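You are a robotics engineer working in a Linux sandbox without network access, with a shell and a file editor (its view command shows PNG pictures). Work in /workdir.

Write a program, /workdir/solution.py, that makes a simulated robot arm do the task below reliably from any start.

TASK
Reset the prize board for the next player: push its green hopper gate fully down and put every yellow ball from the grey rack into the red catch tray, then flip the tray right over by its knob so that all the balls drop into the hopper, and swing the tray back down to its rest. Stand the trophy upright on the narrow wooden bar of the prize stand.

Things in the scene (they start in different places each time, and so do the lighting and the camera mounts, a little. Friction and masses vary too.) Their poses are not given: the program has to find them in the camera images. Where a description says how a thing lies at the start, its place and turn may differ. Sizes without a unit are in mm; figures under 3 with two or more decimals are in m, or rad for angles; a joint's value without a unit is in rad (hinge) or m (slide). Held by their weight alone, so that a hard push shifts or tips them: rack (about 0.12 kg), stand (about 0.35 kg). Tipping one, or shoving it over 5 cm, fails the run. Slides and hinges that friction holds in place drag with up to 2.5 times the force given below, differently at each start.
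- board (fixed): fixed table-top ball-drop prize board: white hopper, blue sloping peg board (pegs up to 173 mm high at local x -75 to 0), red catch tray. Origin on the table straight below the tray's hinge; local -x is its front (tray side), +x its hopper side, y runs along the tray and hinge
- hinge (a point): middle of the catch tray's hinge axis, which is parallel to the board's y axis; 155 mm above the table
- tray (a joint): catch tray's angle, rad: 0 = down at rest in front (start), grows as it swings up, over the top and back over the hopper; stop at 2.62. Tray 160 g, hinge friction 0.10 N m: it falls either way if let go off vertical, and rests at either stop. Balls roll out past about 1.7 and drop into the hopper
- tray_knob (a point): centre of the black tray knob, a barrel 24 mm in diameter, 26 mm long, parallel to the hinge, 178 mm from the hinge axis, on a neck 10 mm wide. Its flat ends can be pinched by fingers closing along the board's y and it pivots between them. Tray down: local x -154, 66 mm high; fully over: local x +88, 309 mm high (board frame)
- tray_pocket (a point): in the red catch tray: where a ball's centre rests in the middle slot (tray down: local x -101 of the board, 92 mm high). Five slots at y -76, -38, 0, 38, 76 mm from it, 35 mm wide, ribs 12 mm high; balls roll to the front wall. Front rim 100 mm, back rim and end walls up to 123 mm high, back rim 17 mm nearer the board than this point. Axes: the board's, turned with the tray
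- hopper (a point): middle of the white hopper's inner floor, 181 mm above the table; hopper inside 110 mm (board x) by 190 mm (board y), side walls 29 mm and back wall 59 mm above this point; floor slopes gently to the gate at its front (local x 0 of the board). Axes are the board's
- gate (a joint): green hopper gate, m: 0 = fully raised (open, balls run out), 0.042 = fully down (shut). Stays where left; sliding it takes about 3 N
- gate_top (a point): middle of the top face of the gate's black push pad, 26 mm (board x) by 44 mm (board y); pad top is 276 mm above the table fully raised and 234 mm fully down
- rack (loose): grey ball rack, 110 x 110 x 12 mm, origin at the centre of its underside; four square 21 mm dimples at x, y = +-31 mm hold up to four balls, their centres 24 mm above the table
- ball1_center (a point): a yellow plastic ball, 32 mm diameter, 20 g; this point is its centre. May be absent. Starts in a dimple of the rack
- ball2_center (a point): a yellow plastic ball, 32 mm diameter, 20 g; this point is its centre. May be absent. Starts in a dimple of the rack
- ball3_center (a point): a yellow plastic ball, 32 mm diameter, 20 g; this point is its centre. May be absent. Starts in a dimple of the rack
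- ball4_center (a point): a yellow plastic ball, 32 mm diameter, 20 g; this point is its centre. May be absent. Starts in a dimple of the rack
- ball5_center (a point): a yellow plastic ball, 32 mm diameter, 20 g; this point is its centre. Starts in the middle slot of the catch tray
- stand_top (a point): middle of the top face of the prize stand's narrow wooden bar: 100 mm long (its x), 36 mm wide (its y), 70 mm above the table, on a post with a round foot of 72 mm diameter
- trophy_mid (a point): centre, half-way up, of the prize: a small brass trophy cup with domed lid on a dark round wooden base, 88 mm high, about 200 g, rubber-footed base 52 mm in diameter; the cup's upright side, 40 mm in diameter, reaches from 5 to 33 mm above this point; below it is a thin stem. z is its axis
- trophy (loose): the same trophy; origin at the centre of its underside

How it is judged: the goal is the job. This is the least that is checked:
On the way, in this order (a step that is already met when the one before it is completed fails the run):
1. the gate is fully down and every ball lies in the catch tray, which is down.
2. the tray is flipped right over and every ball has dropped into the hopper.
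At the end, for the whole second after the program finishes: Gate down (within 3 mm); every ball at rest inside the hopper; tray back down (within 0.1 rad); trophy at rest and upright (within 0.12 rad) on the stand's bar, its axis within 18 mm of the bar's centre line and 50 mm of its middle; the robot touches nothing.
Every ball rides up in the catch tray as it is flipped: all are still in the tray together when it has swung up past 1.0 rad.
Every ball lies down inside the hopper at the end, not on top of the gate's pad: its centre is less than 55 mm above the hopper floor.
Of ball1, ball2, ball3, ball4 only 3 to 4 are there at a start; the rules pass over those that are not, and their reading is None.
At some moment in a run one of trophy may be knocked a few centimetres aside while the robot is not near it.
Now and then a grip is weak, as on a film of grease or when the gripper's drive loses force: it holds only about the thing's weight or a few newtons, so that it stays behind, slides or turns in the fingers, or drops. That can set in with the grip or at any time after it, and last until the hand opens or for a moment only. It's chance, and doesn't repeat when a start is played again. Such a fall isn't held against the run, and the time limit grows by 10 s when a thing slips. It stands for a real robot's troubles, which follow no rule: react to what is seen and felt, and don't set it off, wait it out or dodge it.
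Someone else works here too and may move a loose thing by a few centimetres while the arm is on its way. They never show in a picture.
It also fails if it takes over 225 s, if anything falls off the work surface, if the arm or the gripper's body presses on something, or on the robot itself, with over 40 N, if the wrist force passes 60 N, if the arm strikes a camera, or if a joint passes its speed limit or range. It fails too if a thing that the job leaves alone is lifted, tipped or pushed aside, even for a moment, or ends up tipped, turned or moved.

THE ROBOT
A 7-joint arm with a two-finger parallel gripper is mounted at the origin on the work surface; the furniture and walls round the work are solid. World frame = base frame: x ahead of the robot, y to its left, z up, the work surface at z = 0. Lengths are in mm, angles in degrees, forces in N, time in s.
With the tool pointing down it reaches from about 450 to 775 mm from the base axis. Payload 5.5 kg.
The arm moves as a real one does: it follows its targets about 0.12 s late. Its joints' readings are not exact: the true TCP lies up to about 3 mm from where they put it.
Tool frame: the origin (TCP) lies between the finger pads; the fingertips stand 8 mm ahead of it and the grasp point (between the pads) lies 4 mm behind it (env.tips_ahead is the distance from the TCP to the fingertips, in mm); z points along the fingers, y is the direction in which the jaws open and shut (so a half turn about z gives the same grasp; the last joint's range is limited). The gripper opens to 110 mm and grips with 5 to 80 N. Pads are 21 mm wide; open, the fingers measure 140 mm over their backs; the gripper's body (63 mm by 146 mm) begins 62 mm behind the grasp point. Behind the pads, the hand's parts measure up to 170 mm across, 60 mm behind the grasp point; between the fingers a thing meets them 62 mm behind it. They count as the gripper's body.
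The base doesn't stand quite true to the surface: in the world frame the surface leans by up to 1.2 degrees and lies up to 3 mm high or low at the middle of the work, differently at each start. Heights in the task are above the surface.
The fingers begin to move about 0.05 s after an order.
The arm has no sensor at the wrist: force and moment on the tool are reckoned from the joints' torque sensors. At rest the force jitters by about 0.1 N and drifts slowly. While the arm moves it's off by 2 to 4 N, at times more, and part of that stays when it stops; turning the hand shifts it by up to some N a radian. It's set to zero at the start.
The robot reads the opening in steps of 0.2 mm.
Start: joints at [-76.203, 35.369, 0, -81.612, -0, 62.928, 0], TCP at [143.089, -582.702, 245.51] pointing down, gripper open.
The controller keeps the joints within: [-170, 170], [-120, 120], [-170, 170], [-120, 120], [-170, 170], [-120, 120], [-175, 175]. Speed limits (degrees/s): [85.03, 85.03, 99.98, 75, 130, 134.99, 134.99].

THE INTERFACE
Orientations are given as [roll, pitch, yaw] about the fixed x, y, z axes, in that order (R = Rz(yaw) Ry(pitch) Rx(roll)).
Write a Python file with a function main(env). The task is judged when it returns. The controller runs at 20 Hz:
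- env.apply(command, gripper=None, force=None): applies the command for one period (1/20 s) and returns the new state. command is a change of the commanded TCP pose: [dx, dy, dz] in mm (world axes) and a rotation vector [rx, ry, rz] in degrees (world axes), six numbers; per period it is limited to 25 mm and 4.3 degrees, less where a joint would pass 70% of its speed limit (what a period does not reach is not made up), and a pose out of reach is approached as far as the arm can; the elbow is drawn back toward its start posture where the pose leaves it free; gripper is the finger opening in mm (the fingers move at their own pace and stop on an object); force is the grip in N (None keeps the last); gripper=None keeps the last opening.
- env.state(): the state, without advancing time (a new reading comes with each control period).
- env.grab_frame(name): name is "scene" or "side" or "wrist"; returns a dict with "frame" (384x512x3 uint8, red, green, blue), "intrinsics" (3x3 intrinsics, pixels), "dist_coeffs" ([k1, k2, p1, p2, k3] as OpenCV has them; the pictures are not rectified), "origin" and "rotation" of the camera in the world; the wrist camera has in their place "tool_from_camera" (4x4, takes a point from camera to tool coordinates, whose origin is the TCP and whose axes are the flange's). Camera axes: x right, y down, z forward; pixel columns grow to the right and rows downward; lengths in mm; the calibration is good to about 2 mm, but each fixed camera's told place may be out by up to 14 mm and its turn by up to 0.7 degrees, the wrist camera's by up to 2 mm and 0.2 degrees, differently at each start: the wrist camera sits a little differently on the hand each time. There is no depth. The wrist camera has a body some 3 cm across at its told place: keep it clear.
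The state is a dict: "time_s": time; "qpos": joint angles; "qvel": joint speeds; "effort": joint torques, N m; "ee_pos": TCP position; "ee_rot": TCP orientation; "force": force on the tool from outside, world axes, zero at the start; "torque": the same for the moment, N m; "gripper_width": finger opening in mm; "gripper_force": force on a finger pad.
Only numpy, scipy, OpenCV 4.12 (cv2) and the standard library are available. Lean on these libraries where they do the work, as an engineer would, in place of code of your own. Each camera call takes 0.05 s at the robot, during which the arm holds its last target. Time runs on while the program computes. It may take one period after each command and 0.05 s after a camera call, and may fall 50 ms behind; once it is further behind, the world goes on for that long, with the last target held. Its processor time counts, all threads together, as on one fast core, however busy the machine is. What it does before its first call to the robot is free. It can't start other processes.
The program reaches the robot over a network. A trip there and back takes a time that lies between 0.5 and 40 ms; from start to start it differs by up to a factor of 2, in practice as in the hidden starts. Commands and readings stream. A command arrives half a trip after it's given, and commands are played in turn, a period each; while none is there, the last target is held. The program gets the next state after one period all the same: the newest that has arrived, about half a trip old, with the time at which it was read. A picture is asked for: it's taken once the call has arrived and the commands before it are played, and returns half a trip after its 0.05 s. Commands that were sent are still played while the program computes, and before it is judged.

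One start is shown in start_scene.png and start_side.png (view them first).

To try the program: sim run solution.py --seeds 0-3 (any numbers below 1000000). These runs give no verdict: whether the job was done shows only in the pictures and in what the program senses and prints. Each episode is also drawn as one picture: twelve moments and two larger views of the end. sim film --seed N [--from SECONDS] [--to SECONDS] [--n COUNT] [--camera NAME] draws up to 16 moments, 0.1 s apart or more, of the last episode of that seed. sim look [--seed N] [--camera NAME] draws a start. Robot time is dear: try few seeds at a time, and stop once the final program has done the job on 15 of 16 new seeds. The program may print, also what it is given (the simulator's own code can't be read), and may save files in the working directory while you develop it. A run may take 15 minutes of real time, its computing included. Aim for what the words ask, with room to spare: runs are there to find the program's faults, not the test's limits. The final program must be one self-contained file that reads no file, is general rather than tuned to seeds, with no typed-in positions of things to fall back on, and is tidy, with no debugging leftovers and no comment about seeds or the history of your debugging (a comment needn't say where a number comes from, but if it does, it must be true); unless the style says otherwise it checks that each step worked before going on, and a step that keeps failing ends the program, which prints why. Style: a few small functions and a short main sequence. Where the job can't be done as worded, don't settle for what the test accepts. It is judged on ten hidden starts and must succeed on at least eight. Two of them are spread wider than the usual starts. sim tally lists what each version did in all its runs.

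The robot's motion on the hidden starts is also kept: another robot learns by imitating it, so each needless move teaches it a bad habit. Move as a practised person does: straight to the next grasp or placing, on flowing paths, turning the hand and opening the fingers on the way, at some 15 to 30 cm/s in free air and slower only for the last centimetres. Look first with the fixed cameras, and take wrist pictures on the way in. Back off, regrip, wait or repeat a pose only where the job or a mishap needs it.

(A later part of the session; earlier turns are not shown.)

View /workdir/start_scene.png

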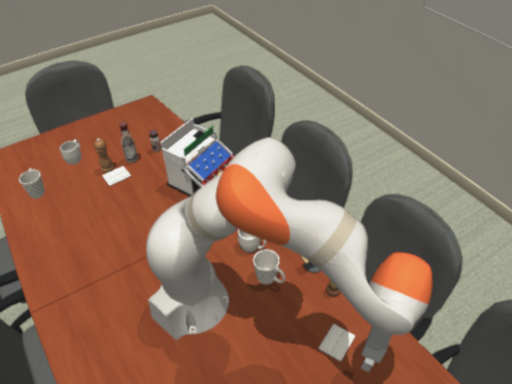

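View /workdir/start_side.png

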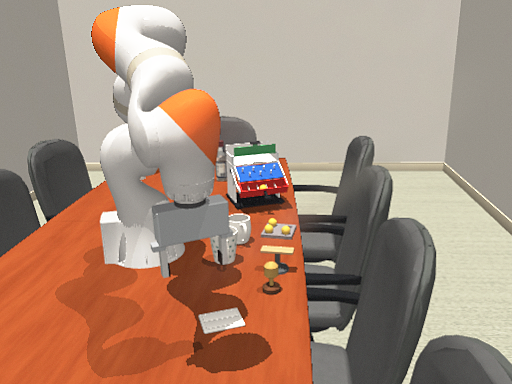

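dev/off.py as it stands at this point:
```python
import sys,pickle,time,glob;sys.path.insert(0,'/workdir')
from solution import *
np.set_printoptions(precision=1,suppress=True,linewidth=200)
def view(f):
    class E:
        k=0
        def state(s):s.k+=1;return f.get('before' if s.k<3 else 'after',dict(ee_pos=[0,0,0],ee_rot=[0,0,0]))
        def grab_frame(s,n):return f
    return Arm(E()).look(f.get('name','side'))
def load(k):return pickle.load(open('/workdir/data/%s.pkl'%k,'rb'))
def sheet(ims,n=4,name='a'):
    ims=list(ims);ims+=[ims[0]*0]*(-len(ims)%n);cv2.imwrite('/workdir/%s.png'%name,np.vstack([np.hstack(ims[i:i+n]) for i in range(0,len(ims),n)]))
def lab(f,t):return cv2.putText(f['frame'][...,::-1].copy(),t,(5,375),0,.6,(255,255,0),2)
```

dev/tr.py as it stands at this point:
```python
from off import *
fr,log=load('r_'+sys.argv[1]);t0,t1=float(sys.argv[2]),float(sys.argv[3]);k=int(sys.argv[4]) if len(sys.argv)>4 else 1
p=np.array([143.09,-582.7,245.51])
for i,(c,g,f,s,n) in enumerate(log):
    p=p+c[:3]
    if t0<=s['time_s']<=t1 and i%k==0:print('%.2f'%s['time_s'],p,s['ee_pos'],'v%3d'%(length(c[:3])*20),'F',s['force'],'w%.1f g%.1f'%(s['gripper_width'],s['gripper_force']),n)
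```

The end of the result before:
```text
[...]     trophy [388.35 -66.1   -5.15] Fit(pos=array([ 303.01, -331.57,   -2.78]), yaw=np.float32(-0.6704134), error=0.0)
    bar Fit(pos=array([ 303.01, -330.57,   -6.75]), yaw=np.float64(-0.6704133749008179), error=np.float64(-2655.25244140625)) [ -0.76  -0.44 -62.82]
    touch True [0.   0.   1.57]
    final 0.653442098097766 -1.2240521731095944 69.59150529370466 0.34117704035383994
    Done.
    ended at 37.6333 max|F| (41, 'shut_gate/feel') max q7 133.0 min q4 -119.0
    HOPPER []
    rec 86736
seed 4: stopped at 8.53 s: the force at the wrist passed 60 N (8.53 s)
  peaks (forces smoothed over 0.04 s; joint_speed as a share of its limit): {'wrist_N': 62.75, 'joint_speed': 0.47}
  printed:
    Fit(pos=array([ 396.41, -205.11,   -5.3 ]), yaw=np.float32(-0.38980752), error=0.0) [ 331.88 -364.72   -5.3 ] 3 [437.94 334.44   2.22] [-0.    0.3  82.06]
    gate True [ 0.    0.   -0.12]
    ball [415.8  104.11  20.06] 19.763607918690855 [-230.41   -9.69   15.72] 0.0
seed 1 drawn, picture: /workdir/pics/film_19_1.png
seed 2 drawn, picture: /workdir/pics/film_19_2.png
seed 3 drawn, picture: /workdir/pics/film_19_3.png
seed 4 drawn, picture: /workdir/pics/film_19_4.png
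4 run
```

```bash
cd /workdir; ls data; sim film --seed 2 --from 12.9 --to 13.35 --n 4 --camera side;  sim film --seed 4 --from 7.8 --to 8.53 --n 4 --camera wrist; cd dev; python3 -c "
from off import *
a=load('r_129555')[0];b=load('r_86736')[0]
sheet([lab(f,'') for f in a[-2:]+b[-2:]],2)"
```

View /workdir/pics/film_19_2.png

View /workdir/pics/film_19_4.png

View /workdir/a.png

```text
p0.pkl
p1.pkl
r_100685.pkl
r_129555.pkl
r_86736.pkl
s_103369.pkl
s_109808.pkl
s_111569.pkl
s_114978.pkl
s_123229.pkl
s_123336.pkl
s_125064.pkl
s_126690.pkl
s_129555.pkl
s_131467.pkl
s_86736.pkl
s_94305.pkl
picture: /workdir/pics/part_0_2.png
picture: /workdir/pics/part_1_4.png
```

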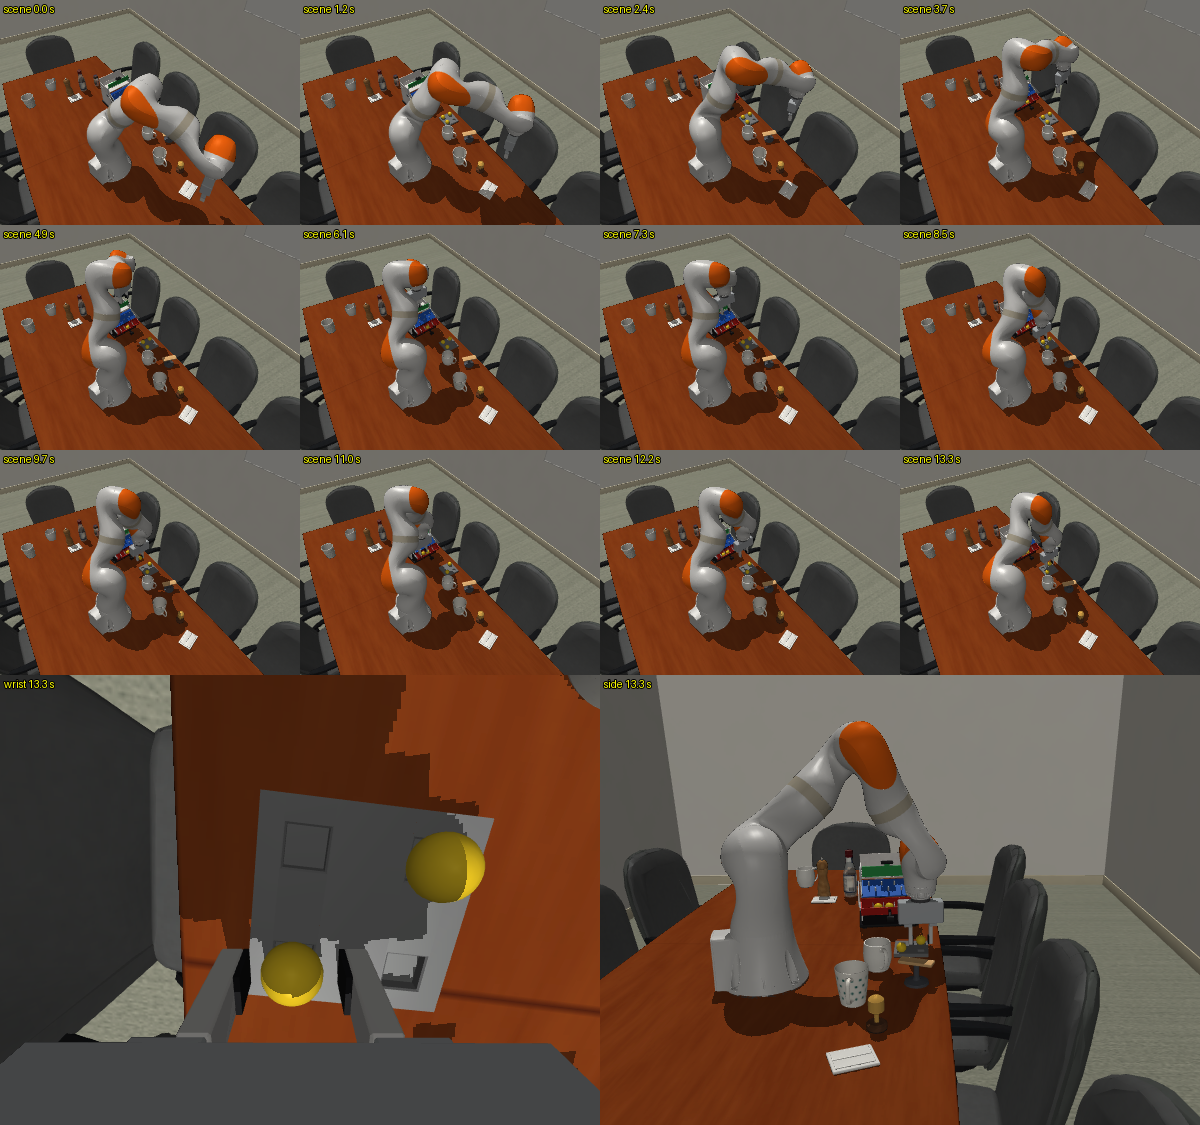

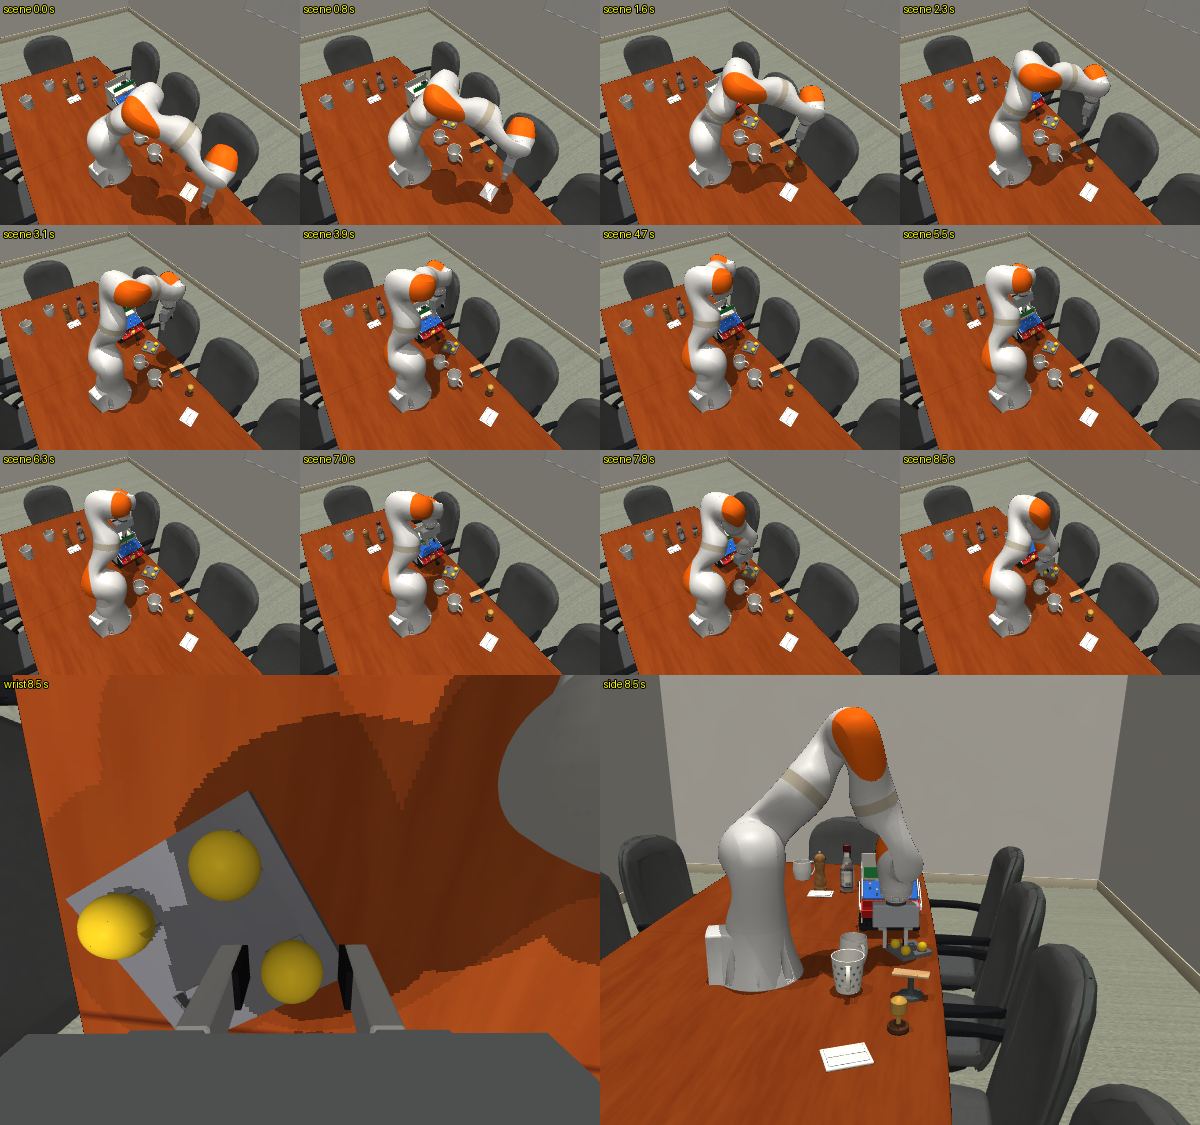

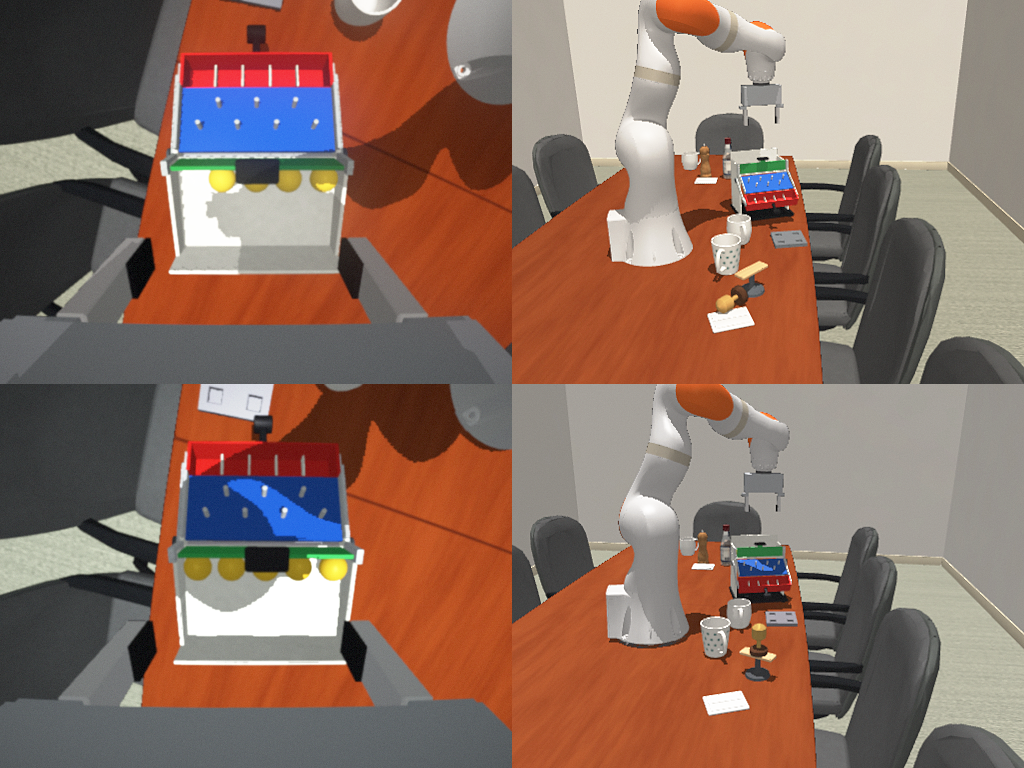

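```bash
cd /workdir/dev; cat > t5.py <<'E'
from off import *
import itertools
for k in sys.argv[1:]:
  fr,log=load(k);print(k)
  for i,f in enumerate(fr[:-2]):
    if f['name']!='wrist':continue
    v=view(f);B=np.array([b for b in find_balls(v) if -10<b[2]<45])
    if len(B)<2:continue
    d=B-v.origin;P=d/-d[:,2:]
    zs=[]
    for a,b in itertools.combinations(range(len(B)),2):
        L=62 if length(B[a]-B[b])<75 else 87.68;zs.append(v.origin[2]-L/length(P[a]-P[b]))
    print(i,f['tag'],round(v.origin[2]),'size z',B[:,2],'spacing z',np.round(np.mean(zs),1),np.array(zs),'xy',(v.origin+P*(v.origin[2]-np.mean(zs)))[np.argmin(B[:,1]),:2])
E
python3 t5.py r_100685 r_129555 r_86736; python3 tr.py 129555 5.6 7.3; python3 tr.py 129555 32.4 33.8;  python3 tr.py 86736 24 33 3
```

```text
r_100685
3 survey 419 size z [31.2 27.1 24.8] spacing z 29.9 [28.3 32.  29.4] xy [429.3  77.7]
4 survey 436 size z [28.4 26.6 21.7 22.1] spacing z 31.0 [24.8 36.  32.1 30.  35.1 27.9] xy [428.2  79.4]
5 survey 448 size z [19.5 21.3 23.  22.1] spacing z 27.1 [28.2 26.9 26.8 27.3 26.5 26.7] xy [426.5  80.9]
6 survey 453 size z [23.1 22.7 23.1 24.2] spacing z 27.3 [27.8 27.  27.  27.6 26.7 27.7] xy [425.8  81.1]
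8 pick_ball 290 size z [26.3 25.3 25.6 23.4] spacing z 27.0 [27.5 27.3 26.7 27.3 26.6 26.7] xy [426.   80.5]
9 pick_ball 264 size z [26.4 26.  25.9 24.9] spacing z 27.5 [28.1 27.9 27.6 27.4 26.9 27.3] xy [426.   80.4]
10 pick_ball 231 size z [24.8 26.1 26.1 25.3] spacing z 27.3 [27.5 27.3 27.2 27.4 27.3 27.1] xy [426.2  80.4]
12 pick_ball 272 size z [25.9 25.5 24.8] spacing z 27.8 [27.9 26.3 29.1] xy [425.4  80.1]
13 pick_ball 252 size z [26.5 25.7 25.9] spacing z 28.3 [28.3 27.6 29.2] xy [425.8  79.9]
14 pick_ball 228 size z [24.  26.4 25.7] spacing z 27.6 [27.5 26.8 28.4] xy [426.  80.]
16 pick_ball 267 size z [26.1 25.1] spacing z 27.3 [27.3] xy [426.1  80.2]
17 pick_ball 248 size z [26.3 25.7] spacing z 27.5 [27.5] xy [426.3  80. ]
18 pick_ball 227 size z [24.7 25.1] spacing z 26.9 [26.9] xy [426.3  80.2]
r_129555
2 survey 421 size z [19.  17.2 14.4] spacing z 23.5 [22.5 22.9 25.2] xy [482.8 -56.6]
3 survey 450 size z [13.8 14.3 12. ] spacing z 23.7 [23.6 23.6 24. ] xy [482.5 -55.6]
5 close_in 277 size z [20.4 21.  19.6] spacing z 24.7 [24.9 24.2 25.1] xy [481.1 -52.1]
6 close_in 229 size z [22.7 24.1 22.7] spacing z 26.4 [26.3 26.2 26.8] xy [481.3 -52.3]
8 close_in 263 size z [19.7 19. ] spacing z 24.3 [24.3] xy [481.6 -52.5]
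9 close_in 230 size z [21.6 21.2] spacing z 25.0 [25.] xy [481.9 -53.6]
r_86736
3 survey 450 size z [13.5 16.3 12.9 15.5] spacing z 23.9 [23.5 23.2 22.6 25.2 25.4 23.5] xy [483.4   7.1]
4 survey 456 size z [22.1 16.2 10.7  5.2] spacing z 22.7 [25.7 19.6 22.5 23.  23.3 22.4] xy [482.3   7.7]
5 shut_gate 450 size z [ 7.2 17.2] spacing z 21.1 [21.1] xy [491.5  70.2]
6 close_in 289 size z [20.7 22.7 15.9 19.8] spacing z 23.9 [25.7 22.2 23.5 24.4 24.6 23.3] xy [481.4  10.7]
7 close_in 236 size z [22.2 23.7 21.  21. ] spacing z 25.0 [25.7 24.5 24.3 25.7 25.2 24.5] xy [481.6   9.8]
9 close_in 266 size z [22.1 17.8 18. ] spacing z 23.7 [23.8 24.  23.2] xy [480.4  10.6]
10 close_in 230 size z [23.4 21.  22.4] spacing z 24.5 [24.5 25.7 23.2] xy [481.1   9.8]
12 close_in 265 size z [19.9 22.8] spacing z 24.3 [24.3] xy [482.1  10.9]
13 close_in 229 size z [21.3 23. ] spacing z 24.8 [24.8] xy [482.  10.]
5.64 [417.1 233.2 242.7] [417.  233.2 242.2] v 36 F [-11.3  -5.2  44.5] w0.5 g21.6 shut_gate/feel
5.69 [417.1 233.2 245.2] [417.  233.2 242.3] v 50 F [-9.5 -4.  28.5] w0.5 g13.6 shut_gate/move
5.74 [417.1 233.2 250.2] [417.  233.2 243. ] v100 F [-0.2  0.8  0.1] w0.5 g0.0 shut_gate/move
5.79 [417.1 233.2 257.7] [417.  233.2 245.1] v150 F [-0.2  0.  -1.1] w0.5 g0.0 shut_gate/move
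5.84 [417.1 233.2 266.2] [417.  233.2 249.2] v170 F [-0.3  0.3 -2. ] w0.5 g0.0 shut_gate/move
5.89 [417.5 231.9 272.7] [417.  233.2 255.4] v132 F [-0.6  1.4 -1.8] w0.5 g0.0 return_balls/load_tray/pick_ball/close_in/move
5.94 [418.3 229.3 277. ] [417.2 232.9 262.5] v103 F [-0.7  1.4  0.3] w5.3 g0.0 return_balls/load_tray/pick_ball/close_in/move
5.99 [419.6 225.4 279.3] [417.7 231.9 268.9] v 93 F [-2.2  1.5  1.3] w20.3 g0.0 return_balls/load_tray/pick_ball/close_in/move
6.04 [421.2 220.2 279.4] [418.4 229.8 273.9] v108 F [0.4 1.6 1.4] w37.8 g0.0 return_balls/load_tray/pick_ball/close_in/move
6.09 [423.2 213.8 277.3] [419.4 226.5 276.9] v139 F [0.1 2.5 1.4] w45.7 g0.0 return_balls/load_tray/pick_ball/close_in/move
6.14 [425.5 206.3 273.1] [420.9 221.9 278. ] v179 F [-1.5  2.4  1. ] w48.4 g0.0 return_balls/load_tray/pick_ball/close_in/move
6.19 [428.2 197.6 266.7] [422.7 216.1 276.9] v222 F [-1.4  2.3  1.4] w49.4 g0.0 return_balls/load_tray/pick_ball/close_in/move
6.24 [431.3 187.8 258.1] [424.9 209.2 273.6] v268 F [-0.9  2.3  2.9] w49.9 g0.0 return_balls/load_tray/pick_ball/close_in/move
6.29 [434.3 177.9 249.4] [427.5 201.  268.2] v269 F [-1.4  2.9  1.8] w49.9 g0.0 return_balls/load_tray/pick_ball/close_in/move
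6.34 [437.4 168.1 240.7] [430.4 192.  261. ] v269 F [-0.9  0.6  0.4] w50.1 g0.0 return_balls/load_tray/pick_ball/close_in/move
6.39 [440.5 158.2 232. ] [433.3 182.4 253. ] v269 F [-1.5  1.8  2.2] w50.1 g0.0 return_balls/load_tray/pick_ball/close_in/move
6.44 [443.5 148.4 223.3] [436.3 172.7 244.5] v269 F [0.5 1.7 1.1] w50.1 g0.0 return_balls/load_tray/pick_ball/close_in/move
6.49 [446.6 138.5 214.5] [439.4 162.9 235.9] v269 F [ 1.4 -0.1  0.4] w50.1 g0.0 return_balls/load_tray/pick_ball/close_in/move
6.54 [449.6 128.7 205.8] [442.4 153.1 227.2] v269 F [ 0.5  2.3 -0.2] w50.1 g0.0 return_balls/load_tray/pick_ball/close_in/move
6.59 [452.7 118.8 197.1] [445.5 143.2 218.6] v269 F [0.5 0.3 0.5] w50.1 g0.0 return_balls/load_tray/pick_ball/close_in/move
6.64 [455.8 109.  188.4] [448.6 133.4 209.9] v269 F [0.6 2.  0.9] w50.1 g0.0 return_balls/load_tray/pick_ball/close_in/move
6.69 [458.8  99.1 179.7] [451.6 123.5 201.2] v269 F [-0.4  1.   1. ] w50.1 g0.0 return_balls/load_tray/pick_ball/close_in/move
6.74 [461.9  89.3 171. ] [454.7 113.7 192.5] v269 F [0.1 0.4 0.6] w50.1 g0.0 return_balls/load_tray/pick_ball/close_in/move
6.79 [465.   79.4 162.3] [457.7 103.8 183.7] v269 F [ 0.8  1.2 -0.4] w50.1 g0.0 return_balls/load_tray/pick_ball/close_in/move
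6.84 [468.   69.6 153.6] [460.9  94.  175.1] v269 F [-0.   1.7 -1.1] w50.1 g0.0 return_balls/load_tray/pick_ball/close_in/move
6.89 [471.1  59.7 144.9] [463.9  84.1 166.4] v270 F [-0.6  0.5  0.2] w50.1 g0.0 return_balls/load_tray/pick_ball/close_in/move
6.94 [474.2  49.9 136.2] [466.9  74.3 157.6] v269 F [0.8 1.6 1.3] w50.1 g0.0 return_balls/load_tray/pick_ball/close_in/move
6.99 [477.   40.8 128.1] [470.   64.4 149. ] v248 F [1.1 0.7 0.7] w50.1 g0.0 return_balls/load_tray/pick_ball/close_in/move
7.11 [479.2  33.2 118.2] [475.5  45.4 132.3] v255 F [-1.1 -1.5 -1.1] w50.1 g0.0 return_balls/load_tray/pick_ball/close_in/move
7.16 [480.8  27.1 106.3] [476.9  41.1 127.7] v267 F [-1.4  2.7  2.5] w50.1 g0.0 return_balls/load_tray/pick_ball/close_in/move
7.21 [482.1  21.8  95.1] [478.8  35.8 120.3] v249 F [-0.9  0.5  3.7] w50.1 g0.0 return_balls/load_tray/pick_ball/close_in/move
7.26 [483.2  17.2  85.3] [480.4  30.1 110.7] v217 F [0.1 0.5 1. ] w50.1 g0.0 return_balls/load_tray/pick_ball/close_in/move
32.40 [ 395.9 -281.7  164.2] [ 410.7 -276.6  150.2] v187 F [ 2.2  1.4 -0.6] w39.2 g21.9 place_trophy/set_trophy_down/move
32.45 [ 386.1 -285.2  166.8] [ 405.6 -278.5  156.5] v213 F [2.1 0.6 0.1] w39.2 g21.9 place_trophy/set_trophy_down/move
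32.50 [ 374.6 -289.2  167.7] [ 398.5 -281.   161.3] v244 F [ 0.8  1.6 -0.6] w39.2 g21.9 place_trophy/set_trophy_down/move
32.55 [ 361.8 -293.7  167.3] [ 389.6 -284.2  164.6] v269 F [ 2.2  0.1 -1. ] w39.2 g21.9 place_trophy/set_trophy_down/move
32.60 [ 349.1 -298.1  166.9] [ 379.  -288.   166.3] v269 F [ 1.3 -0.1  0.1] w39.2 g21.9 place_trophy/set_trophy_down/move
32.65 [ 336.4 -302.6  166.5] [ 367.2 -292.1  166.9] v269 F [ 1.6  0.3 -2.4] w39.2 g21.9 place_trophy/set_trophy_down/move
32.70 [ 323.7 -307.   166.1] [ 354.8 -296.5  166.8] v269 F [-0.2 -0.1 -0.8] w39.2 g21.9 place_trophy/set_trophy_down/move
32.75 [ 312.4 -311.   165.7] [ 342.2 -300.9  166.6] v239 F [ 0.4 -0.3 -1.1] w39.2 g21.9 place_trophy/set_trophy_down/move
32.80 [ 302.5 -314.4  165.4] [ 329.8 -305.2  166.2] v209 F [ 0.2  0.9 -2.8] w39.2 g21.9 place_trophy/set_trophy_down/move
32.85 [ 294.1 -317.4  165.1] [ 318.3 -309.2  165.9] v179 F [-0.6 -0.5 -1.5] w39.2 g21.9 place_trophy/set_trophy_down/move
32.90 [ 287.1 -319.8  164.9] [ 307.9 -312.8  165.5] v149 F [-0.1  0.1 -1.2] w39.2 g21.9 place_trophy/set_trophy_down/move
32.95 [ 281.4 -321.8  164.7] [ 298.8 -315.9  165.3] v119 F [-1.4 -0.  -0.8] w39.2 g21.9 place_trophy/set_trophy_down/move
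33.00 [ 277.2 -323.3  164.6] [ 291.2 -318.6  165. ] v 89 F [-1.9 -0.4 -2.7] w39.2 g21.9 place_trophy/set_trophy_down/move
33.12 [ 274.5 -324.6  162.4] [ 279.7 -322.5  164.6] v 73 F [-1.7 -0.5 -2.8] w39.2 g21.9 place_trophy/set_trophy_down/move
33.17 [ 273.6 -325.6  158.6] [ 277.7 -323.3  164.1] v 82 F [ 0.1  1.1 -0.5] w39.2 g21.9 place_trophy/set_trophy_down/move
33.22 [ 274.7 -326.2  153.3] [ 275.9 -324.3  162.5] v108 F [-0.7  0.4  0.3] w39.2 g21.9 place_trophy/set_trophy_down/move
33.27 [ 276.7 -326.6  147.7] [ 274.9 -325.2  159.3] v119 F [-0.8  0.3 -0.5] w39.2 g21.9 place_trophy/set_trophy_down/move
33.32 [ 277.9 -326.8  144.4] [ 275.1 -325.9  155. ] v 69 F [-0.7 -0.1 -0.9] w39.2 g21.9 place_trophy/set_trophy_down/move
33.37 [ 278.1 -326.8  138.8] [ 276.2 -326.3  150.4] v111 F [ 0.1 -0.4 -1.5] w39.2 g21.9 place_trophy/set_trophy_down/feel/move
33.42 [ 278.  -326.8  133.5] [ 277.2 -326.6  145.9] v106 F [ 0.2  0.4 -2.2] w39.2 g21.9 place_trophy/set_trophy_down/feel/move
33.47 [ 277.9 -326.8  130. ] [ 277.7 -326.8  141. ] v 70 F [-0.3  0.7 -1.4] w39.2 g21.9 place_trophy/set_trophy_down/feel/move
33.52 [ 277.9 -326.8  128.9] [ 277.9 -326.8  136.2] v 20 F [-0.4  0.7 -2.2] w39.2 g21.9 place_trophy/set_trophy_down/feel/move
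33.57 [ 277.9 -326.8  128.4] [ 277.8 -326.7  132.6] v 10 F [-0.6 -0.1 -2.2] w39.2 g21.9 place_trophy/set_trophy_down/feel/move
33.62 [ 277.9 -326.8  127.9] [ 277.8 -326.7  130.4] v 10 F [-0.8  0.4 -2.5] w39.2 g21.9 place_trophy/set_trophy_down/feel/move
33.67 [ 277.9 -326.8  127.4] [ 277.8 -326.7  129.1] v 10 F [-0.5 -0.1 -2.6] w39.2 g21.9 place_trophy/set_trophy_down/feel/move
33.72 [ 277.9 -326.8  126.9] [ 277.8 -326.7  128.3] v 10 F [ 0.3  0.2 -1.8] w39.2 g21.9 place_trophy/set_trophy_down/feel/move
33.77 [ 277.9 -326.8  126.4] [ 277.9 -326.7  127.7] v 10 F [ 0.7  0.2 -1.8] w39.2 g21.9 place_trophy/set_trophy_down/feel/move
24.07 [414.9 113.5  74.9] [415.2 118.1  65.7] v111 F [ 5.9 -0.9 -7.3] w26.1 g14.0 return_balls/flip_tray/swing
24.22 [414.9 105.3  96.7] [415.  111.4  79.9] v177 F [ 1.8 -1.9 -8.2] w26.1 g14.0 return_balls/flip_tray/swing
24.37 [414.6  98.8 127.3] [414.9 103.4 104.1] v213 F [ 0.8 -3.3 -7.1] w26.1 g14.0 return_balls/flip_tray/swing
24.52 [414.2  97.9 159.3] [414.4  98.4 134.7] v213 F [-2.7 -2.8 -6.4] w26.1 g14.0 return_balls/flip_tray/swing
24.67 [413.7 102.6 190.9] [413.8  98.9 166.5] v213 F [-5.7 -2.  -6.1] w26.1 g14.0 return_balls/flip_tray/swing
24.82 [412.9 113.  221.1] [413.  104.9 197.7] v213 F [-7.4 -2.  -5.8] w26.1 g14.0 return_balls/flip_tray/swing
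24.97 [412.  128.6 249. ] [412.2 116.5 227.3] v213 F [-8.6 -3.8 -4.7] w26.1 g14.0 return_balls/flip_tray/swing
25.12 [410.9 149.  273.6] [411.2 133.1 254.4] v213 F [-10.3  -4.5  -3.4] w26.1 g14.0 return_balls/flip_tray/swing
25.27 [409.8 173.4 294.2] [410.1 154.4 278.2] v213 F [-10.5  -6.9  -1.5] w26.1 g14.0 return_balls/flip_tray/swing
25.42 [408.6 201.1 310.2] [409.1 179.5 297.7] v213 F [-10.2  -7.1   1.7] w26.1 g14.0 return_balls/flip_tray/swing
25.57 [407.4 231.2 320.9] [408.  207.8 312.6] v213 F [-9.5 -6.9  2.9] w26.1 g14.0 return_balls/flip_tray/swing
25.72 [406.3 262.7 326.1] [407.  238.3 322.1] v213 F [-8.8 -5.9  7.2] w26.1 g14.0 return_balls/flip_tray/swing
25.87 [405.4 292.5 325.9] [406.  269.7 326.2] v187 F [-6.2 -4.9  7.2] w25.9 g14.0 return_balls/flip_tray/swing
26.02 [404.8 316.8 321.9] [405.3 298.1 325.1] v152 F [-4.4 -2.2  6.3] w25.9 g14.0 return_balls/flip_tray/swing
26.17 [404.4 335.5 316.5] [404.8 321.2 320.8] v118 F [-1.4 -0.4  6. ] w25.9 g14.0 return_balls/flip_tray/swing
26.32 [404.1 348.6 311.2] [404.5 338.6 315.5] v 82 F [ 0.3 -0.3  4.2] w25.9 g14.0 return_balls/flip_tray/swing
26.47 [403.9 356.6 307.5] [404.2 350.7 310.6] v 46 F [1.7 1.6 5.7] w25.9 g14.0 return_balls/flip_tray/swing
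26.62 [403.8 360.7 305.5] [404.1 357.4 307.4] v 42 F [2.8 0.4 4.9] w25.9 g14.0 return_balls/flip_tray/swing/feel/move
26.77 [403.8 362.  304.7] [404.  360.9 305.7] v  9 F [ 2.3 -0.6  3.5] w25.9 g14.0 return_balls/flip_tray/swing/feel/move
26.92 [403.8 363.3 304. ] [404.  362.4 304.8] v  9 F [ 2.5 -0.7  4.4] w25.9 g14.0 return_balls/flip_tray/swing/feel/move
27.07 [403.8 364.6 303.2] [404.  363.8 304.1] v  9 F [2.5 0.  3.8] w25.9 g14.0 return_balls/flip_tray/swing/feel/move
27.22 [403.7 365.9 302.5] [404.  365.1 303.3] v  9 F [ 2.5 -0.4  4.4] w25.9 g14.0 return_balls/flip_tray/swing/feel/move
27.37 [403.7 367.2 301.7] [404.  366.4 302.6] v  9 F [ 2.  -0.6  4.7] w25.9 g14.0 return_balls/flip_tray/swing/feel/move
27.52 [403.7 368.5 300.9] [404.  367.7 301.8] v  9 F [1.1 0.2 3.9] w25.9 g14.0 return_balls/flip_tray/swing/feel/move
27.67 [403.7 369.8 300.2] [404.  369.  301.1] v  9 F [ 1.8 -0.5  3.5] w25.9 g14.0 return_balls/flip_tray/swing/feel/move
27.82 [403.6 371.1 299.4] [403.9 370.3 300.3] v  9 F [ 1.8 -1.1  3.5] w25.9 g14.0 return_balls/flip_tray/swing/feel/move
27.97 [403.7 370.7 299.7] [403.9 371.2 299.7] v 28 F [  0.6 -10.9  16.3] w25.9 g14.0 return_balls/flip_tray/swing/feel
28.12 [403.7 370.7 299.7] [403.9 371.  299.9] v  0 F [ 1.3 -0.5  2.6] w25.9 g14.0 return_balls/flip_tray/hold
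28.27 [403.7 367.8 301.3] [403.9 370.7 300. ] v 44 F [2.2 1.  2.1] w25.9 g14.0 return_balls/flip_tray/swing
28.42 [403.9 355.9 307.4] [404.  365.4 302.9] v111 F [3.4 4.7 0.7] w25.9 g14.0 return_balls/flip_tray/swing
28.57 [404.4 334.2 315.9] [404.2 351.3 309.7] v177 F [1.2 5.8 3.7] w25.9 g14.0 return_balls/flip_tray/swing
28.72 [405.1 303.6 322.7] [404.7 327.2 318. ] v213 F [-4.3  4.8  7. ] w25.9 g14.0 return_balls/flip_tray/swing
28.87 [405.9 271.7 324.1] [405.4 296.4 323.4] v213 F [-5.4  2.5  6.5] w25.9 g14.0 return_balls/flip_tray/swing
29.02 [406.8 240.  319.7] [406.2 264.4 323.3] v213 F [-4.9  0.8  6.7] w25.9 g14.0 return_balls/flip_tray/swing
29.17 [407.7 209.7 309.7] [407.1 233.  317.5] v213 F [-4.1  0.2  6.1] w25.9 g14.0 return_balls/flip_tray/swing
29.32 [408.6 181.6 294.4] [408.1 203.1 306.2] v213 F [-5.4 -2.5  6.4] w25.9 g14.0 return_balls/flip_tray/swing
29.47 [409.5 156.7 274.3] [409.1 175.7 289.7] v213 F [-2.1 -2.8  4.2] w25.9 g14.0 return_balls/flip_tray/swing
29.62 [410.4 135.9 250. ] [410.1 151.8 268.6] v213 F [-0.2 -2.4  4.3] w25.9 g14.0 return_balls/flip_tray/swing
29.77 [411.2 119.8 222.4] [411.1 132.1 243.6] v213 F [ 0.7 -2.5  2.4] w25.9 g14.0 return_balls/flip_tray/swing
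29.92 [411.9 108.9 192.4] [412.  117.3 215.4] v213 F [ 4.5 -3.   1.4] w25.9 g14.0 return_balls/flip_tray/swing
30.07 [412.5 103.6 160.9] [412.8 107.9 185.1] v213 F [ 3.9 -1.1  1. ] w25.9 g14.0 return_balls/flip_tray/swing
30.22 [412.9 103.8 131.1] [413.5 103.9 153.9] v187 F [ 7.3  2.5 -0.4] w26.1 g14.0 return_balls/flip_tray/swing
30.37 [413.3 107.7 106.8] [414.1 105.2 125.6] v152 F [8.9 5.2 0.5] w26.1 g14.0 return_balls/flip_tray/swing
30.52 [413.6 113.2  88.1] [414.4 109.6 102.7] v118 F [7.  8.3 1.5] w26.1 g14.0 return_balls/flip_tray/swing
30.67 [413.7 118.6  75. ] [414.6 115.1  85.4] v 82 F [8.  6.9 3.5] w26.1 g14.0 return_balls/flip_tray/swing
30.82 [413.9 122.6  67.2] [414.8 120.1  73.5] v 46 F [7.7 6.9 3.9] w26.1 g14.0 return_balls/flip_tray/swing
30.97 [414.  124.7  63.1] [414.9 123.5  66.9] v 42 F [7.4 5.6 5. ] w26.1 g14.0 return_balls/flip_tray/swing/feel/move
31.12 [414.  125.5  61.8] [414.9 125.3  63.4] v 10 F [7.3 5.8 4. ] w26.1 g14.0 return_balls/flip_tray/swing/feel/move
31.27 [414.  126.2  60.5] [414.9 126.2  61.8] v 10 F [7.2 5.4 4.3] w26.1 g14.0 return_balls/flip_tray/swing/feel/move
31.42 [414.  126.   60.9] [415.  126.8  60.7] v 29 F [ 3.8 -0.6 25.1] w26.1 g14.0 return_balls/flip_tray/swing/feel
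31.57 [414.  125.9  63.4] [414.  126.1  60.9] v 50 F [ 0.1 -0.9 -1.9] w48.9 g0.0 return_balls/flip_tray/move
31.72 [413.8 125.1  85.9] [413.7 125.7  68.5] v200 F [ 0.4 -1.2 -3.2] w95.6 g0.0 return_balls/flip_tray/move
31.87 [413.6 123.8 125.4] [413.7 124.8  95.9] v270 F [ 0.8 -0.5 -2.9] w99.7 g0.0 return_balls/flip_tray/move
32.02 [413.3 122.6 161.6] [413.8 123.6 134.5] v212 F [ 0.1 -0.1 -0.5] w99.9 g0.0 return_balls/flip_tray/move
32.23 [414.1 116.1 184. ] [413.6 121.8 170.8] v141 F [-0.2  0.1 -2.7] w93.2 g0.0 place_trophy/pick_trophy/close_in/move
32.38 [417.4  93.6 190.8] [415.  110.9 185.9] v185 F [-0.6  0.5  0.1] w63.9 g0.0 place_trophy/pick_trophy/close_in/move
32.52 [422.9  57.9 181.8] [419.1  85.1 188.5] v270 F [-1.4  0.1 -0.2] w62.2 g0.0 place_trophy/pick_trophy/close_in/move
32.67 [428.8  19.7 169.5] [424.7  48.9 178.7] v270 F [-0.2 -0.7 -0.8] w62.0 g0.0 place_trophy/pick_trophy/close_in/move
32.83 [434.6 -17.7 157.5] [430.6  10.9 166.7] v254 F [ 0.1 -0.7 -1. ] w62.0 g0.0 place_trophy/pick_trophy/close_in/move
```

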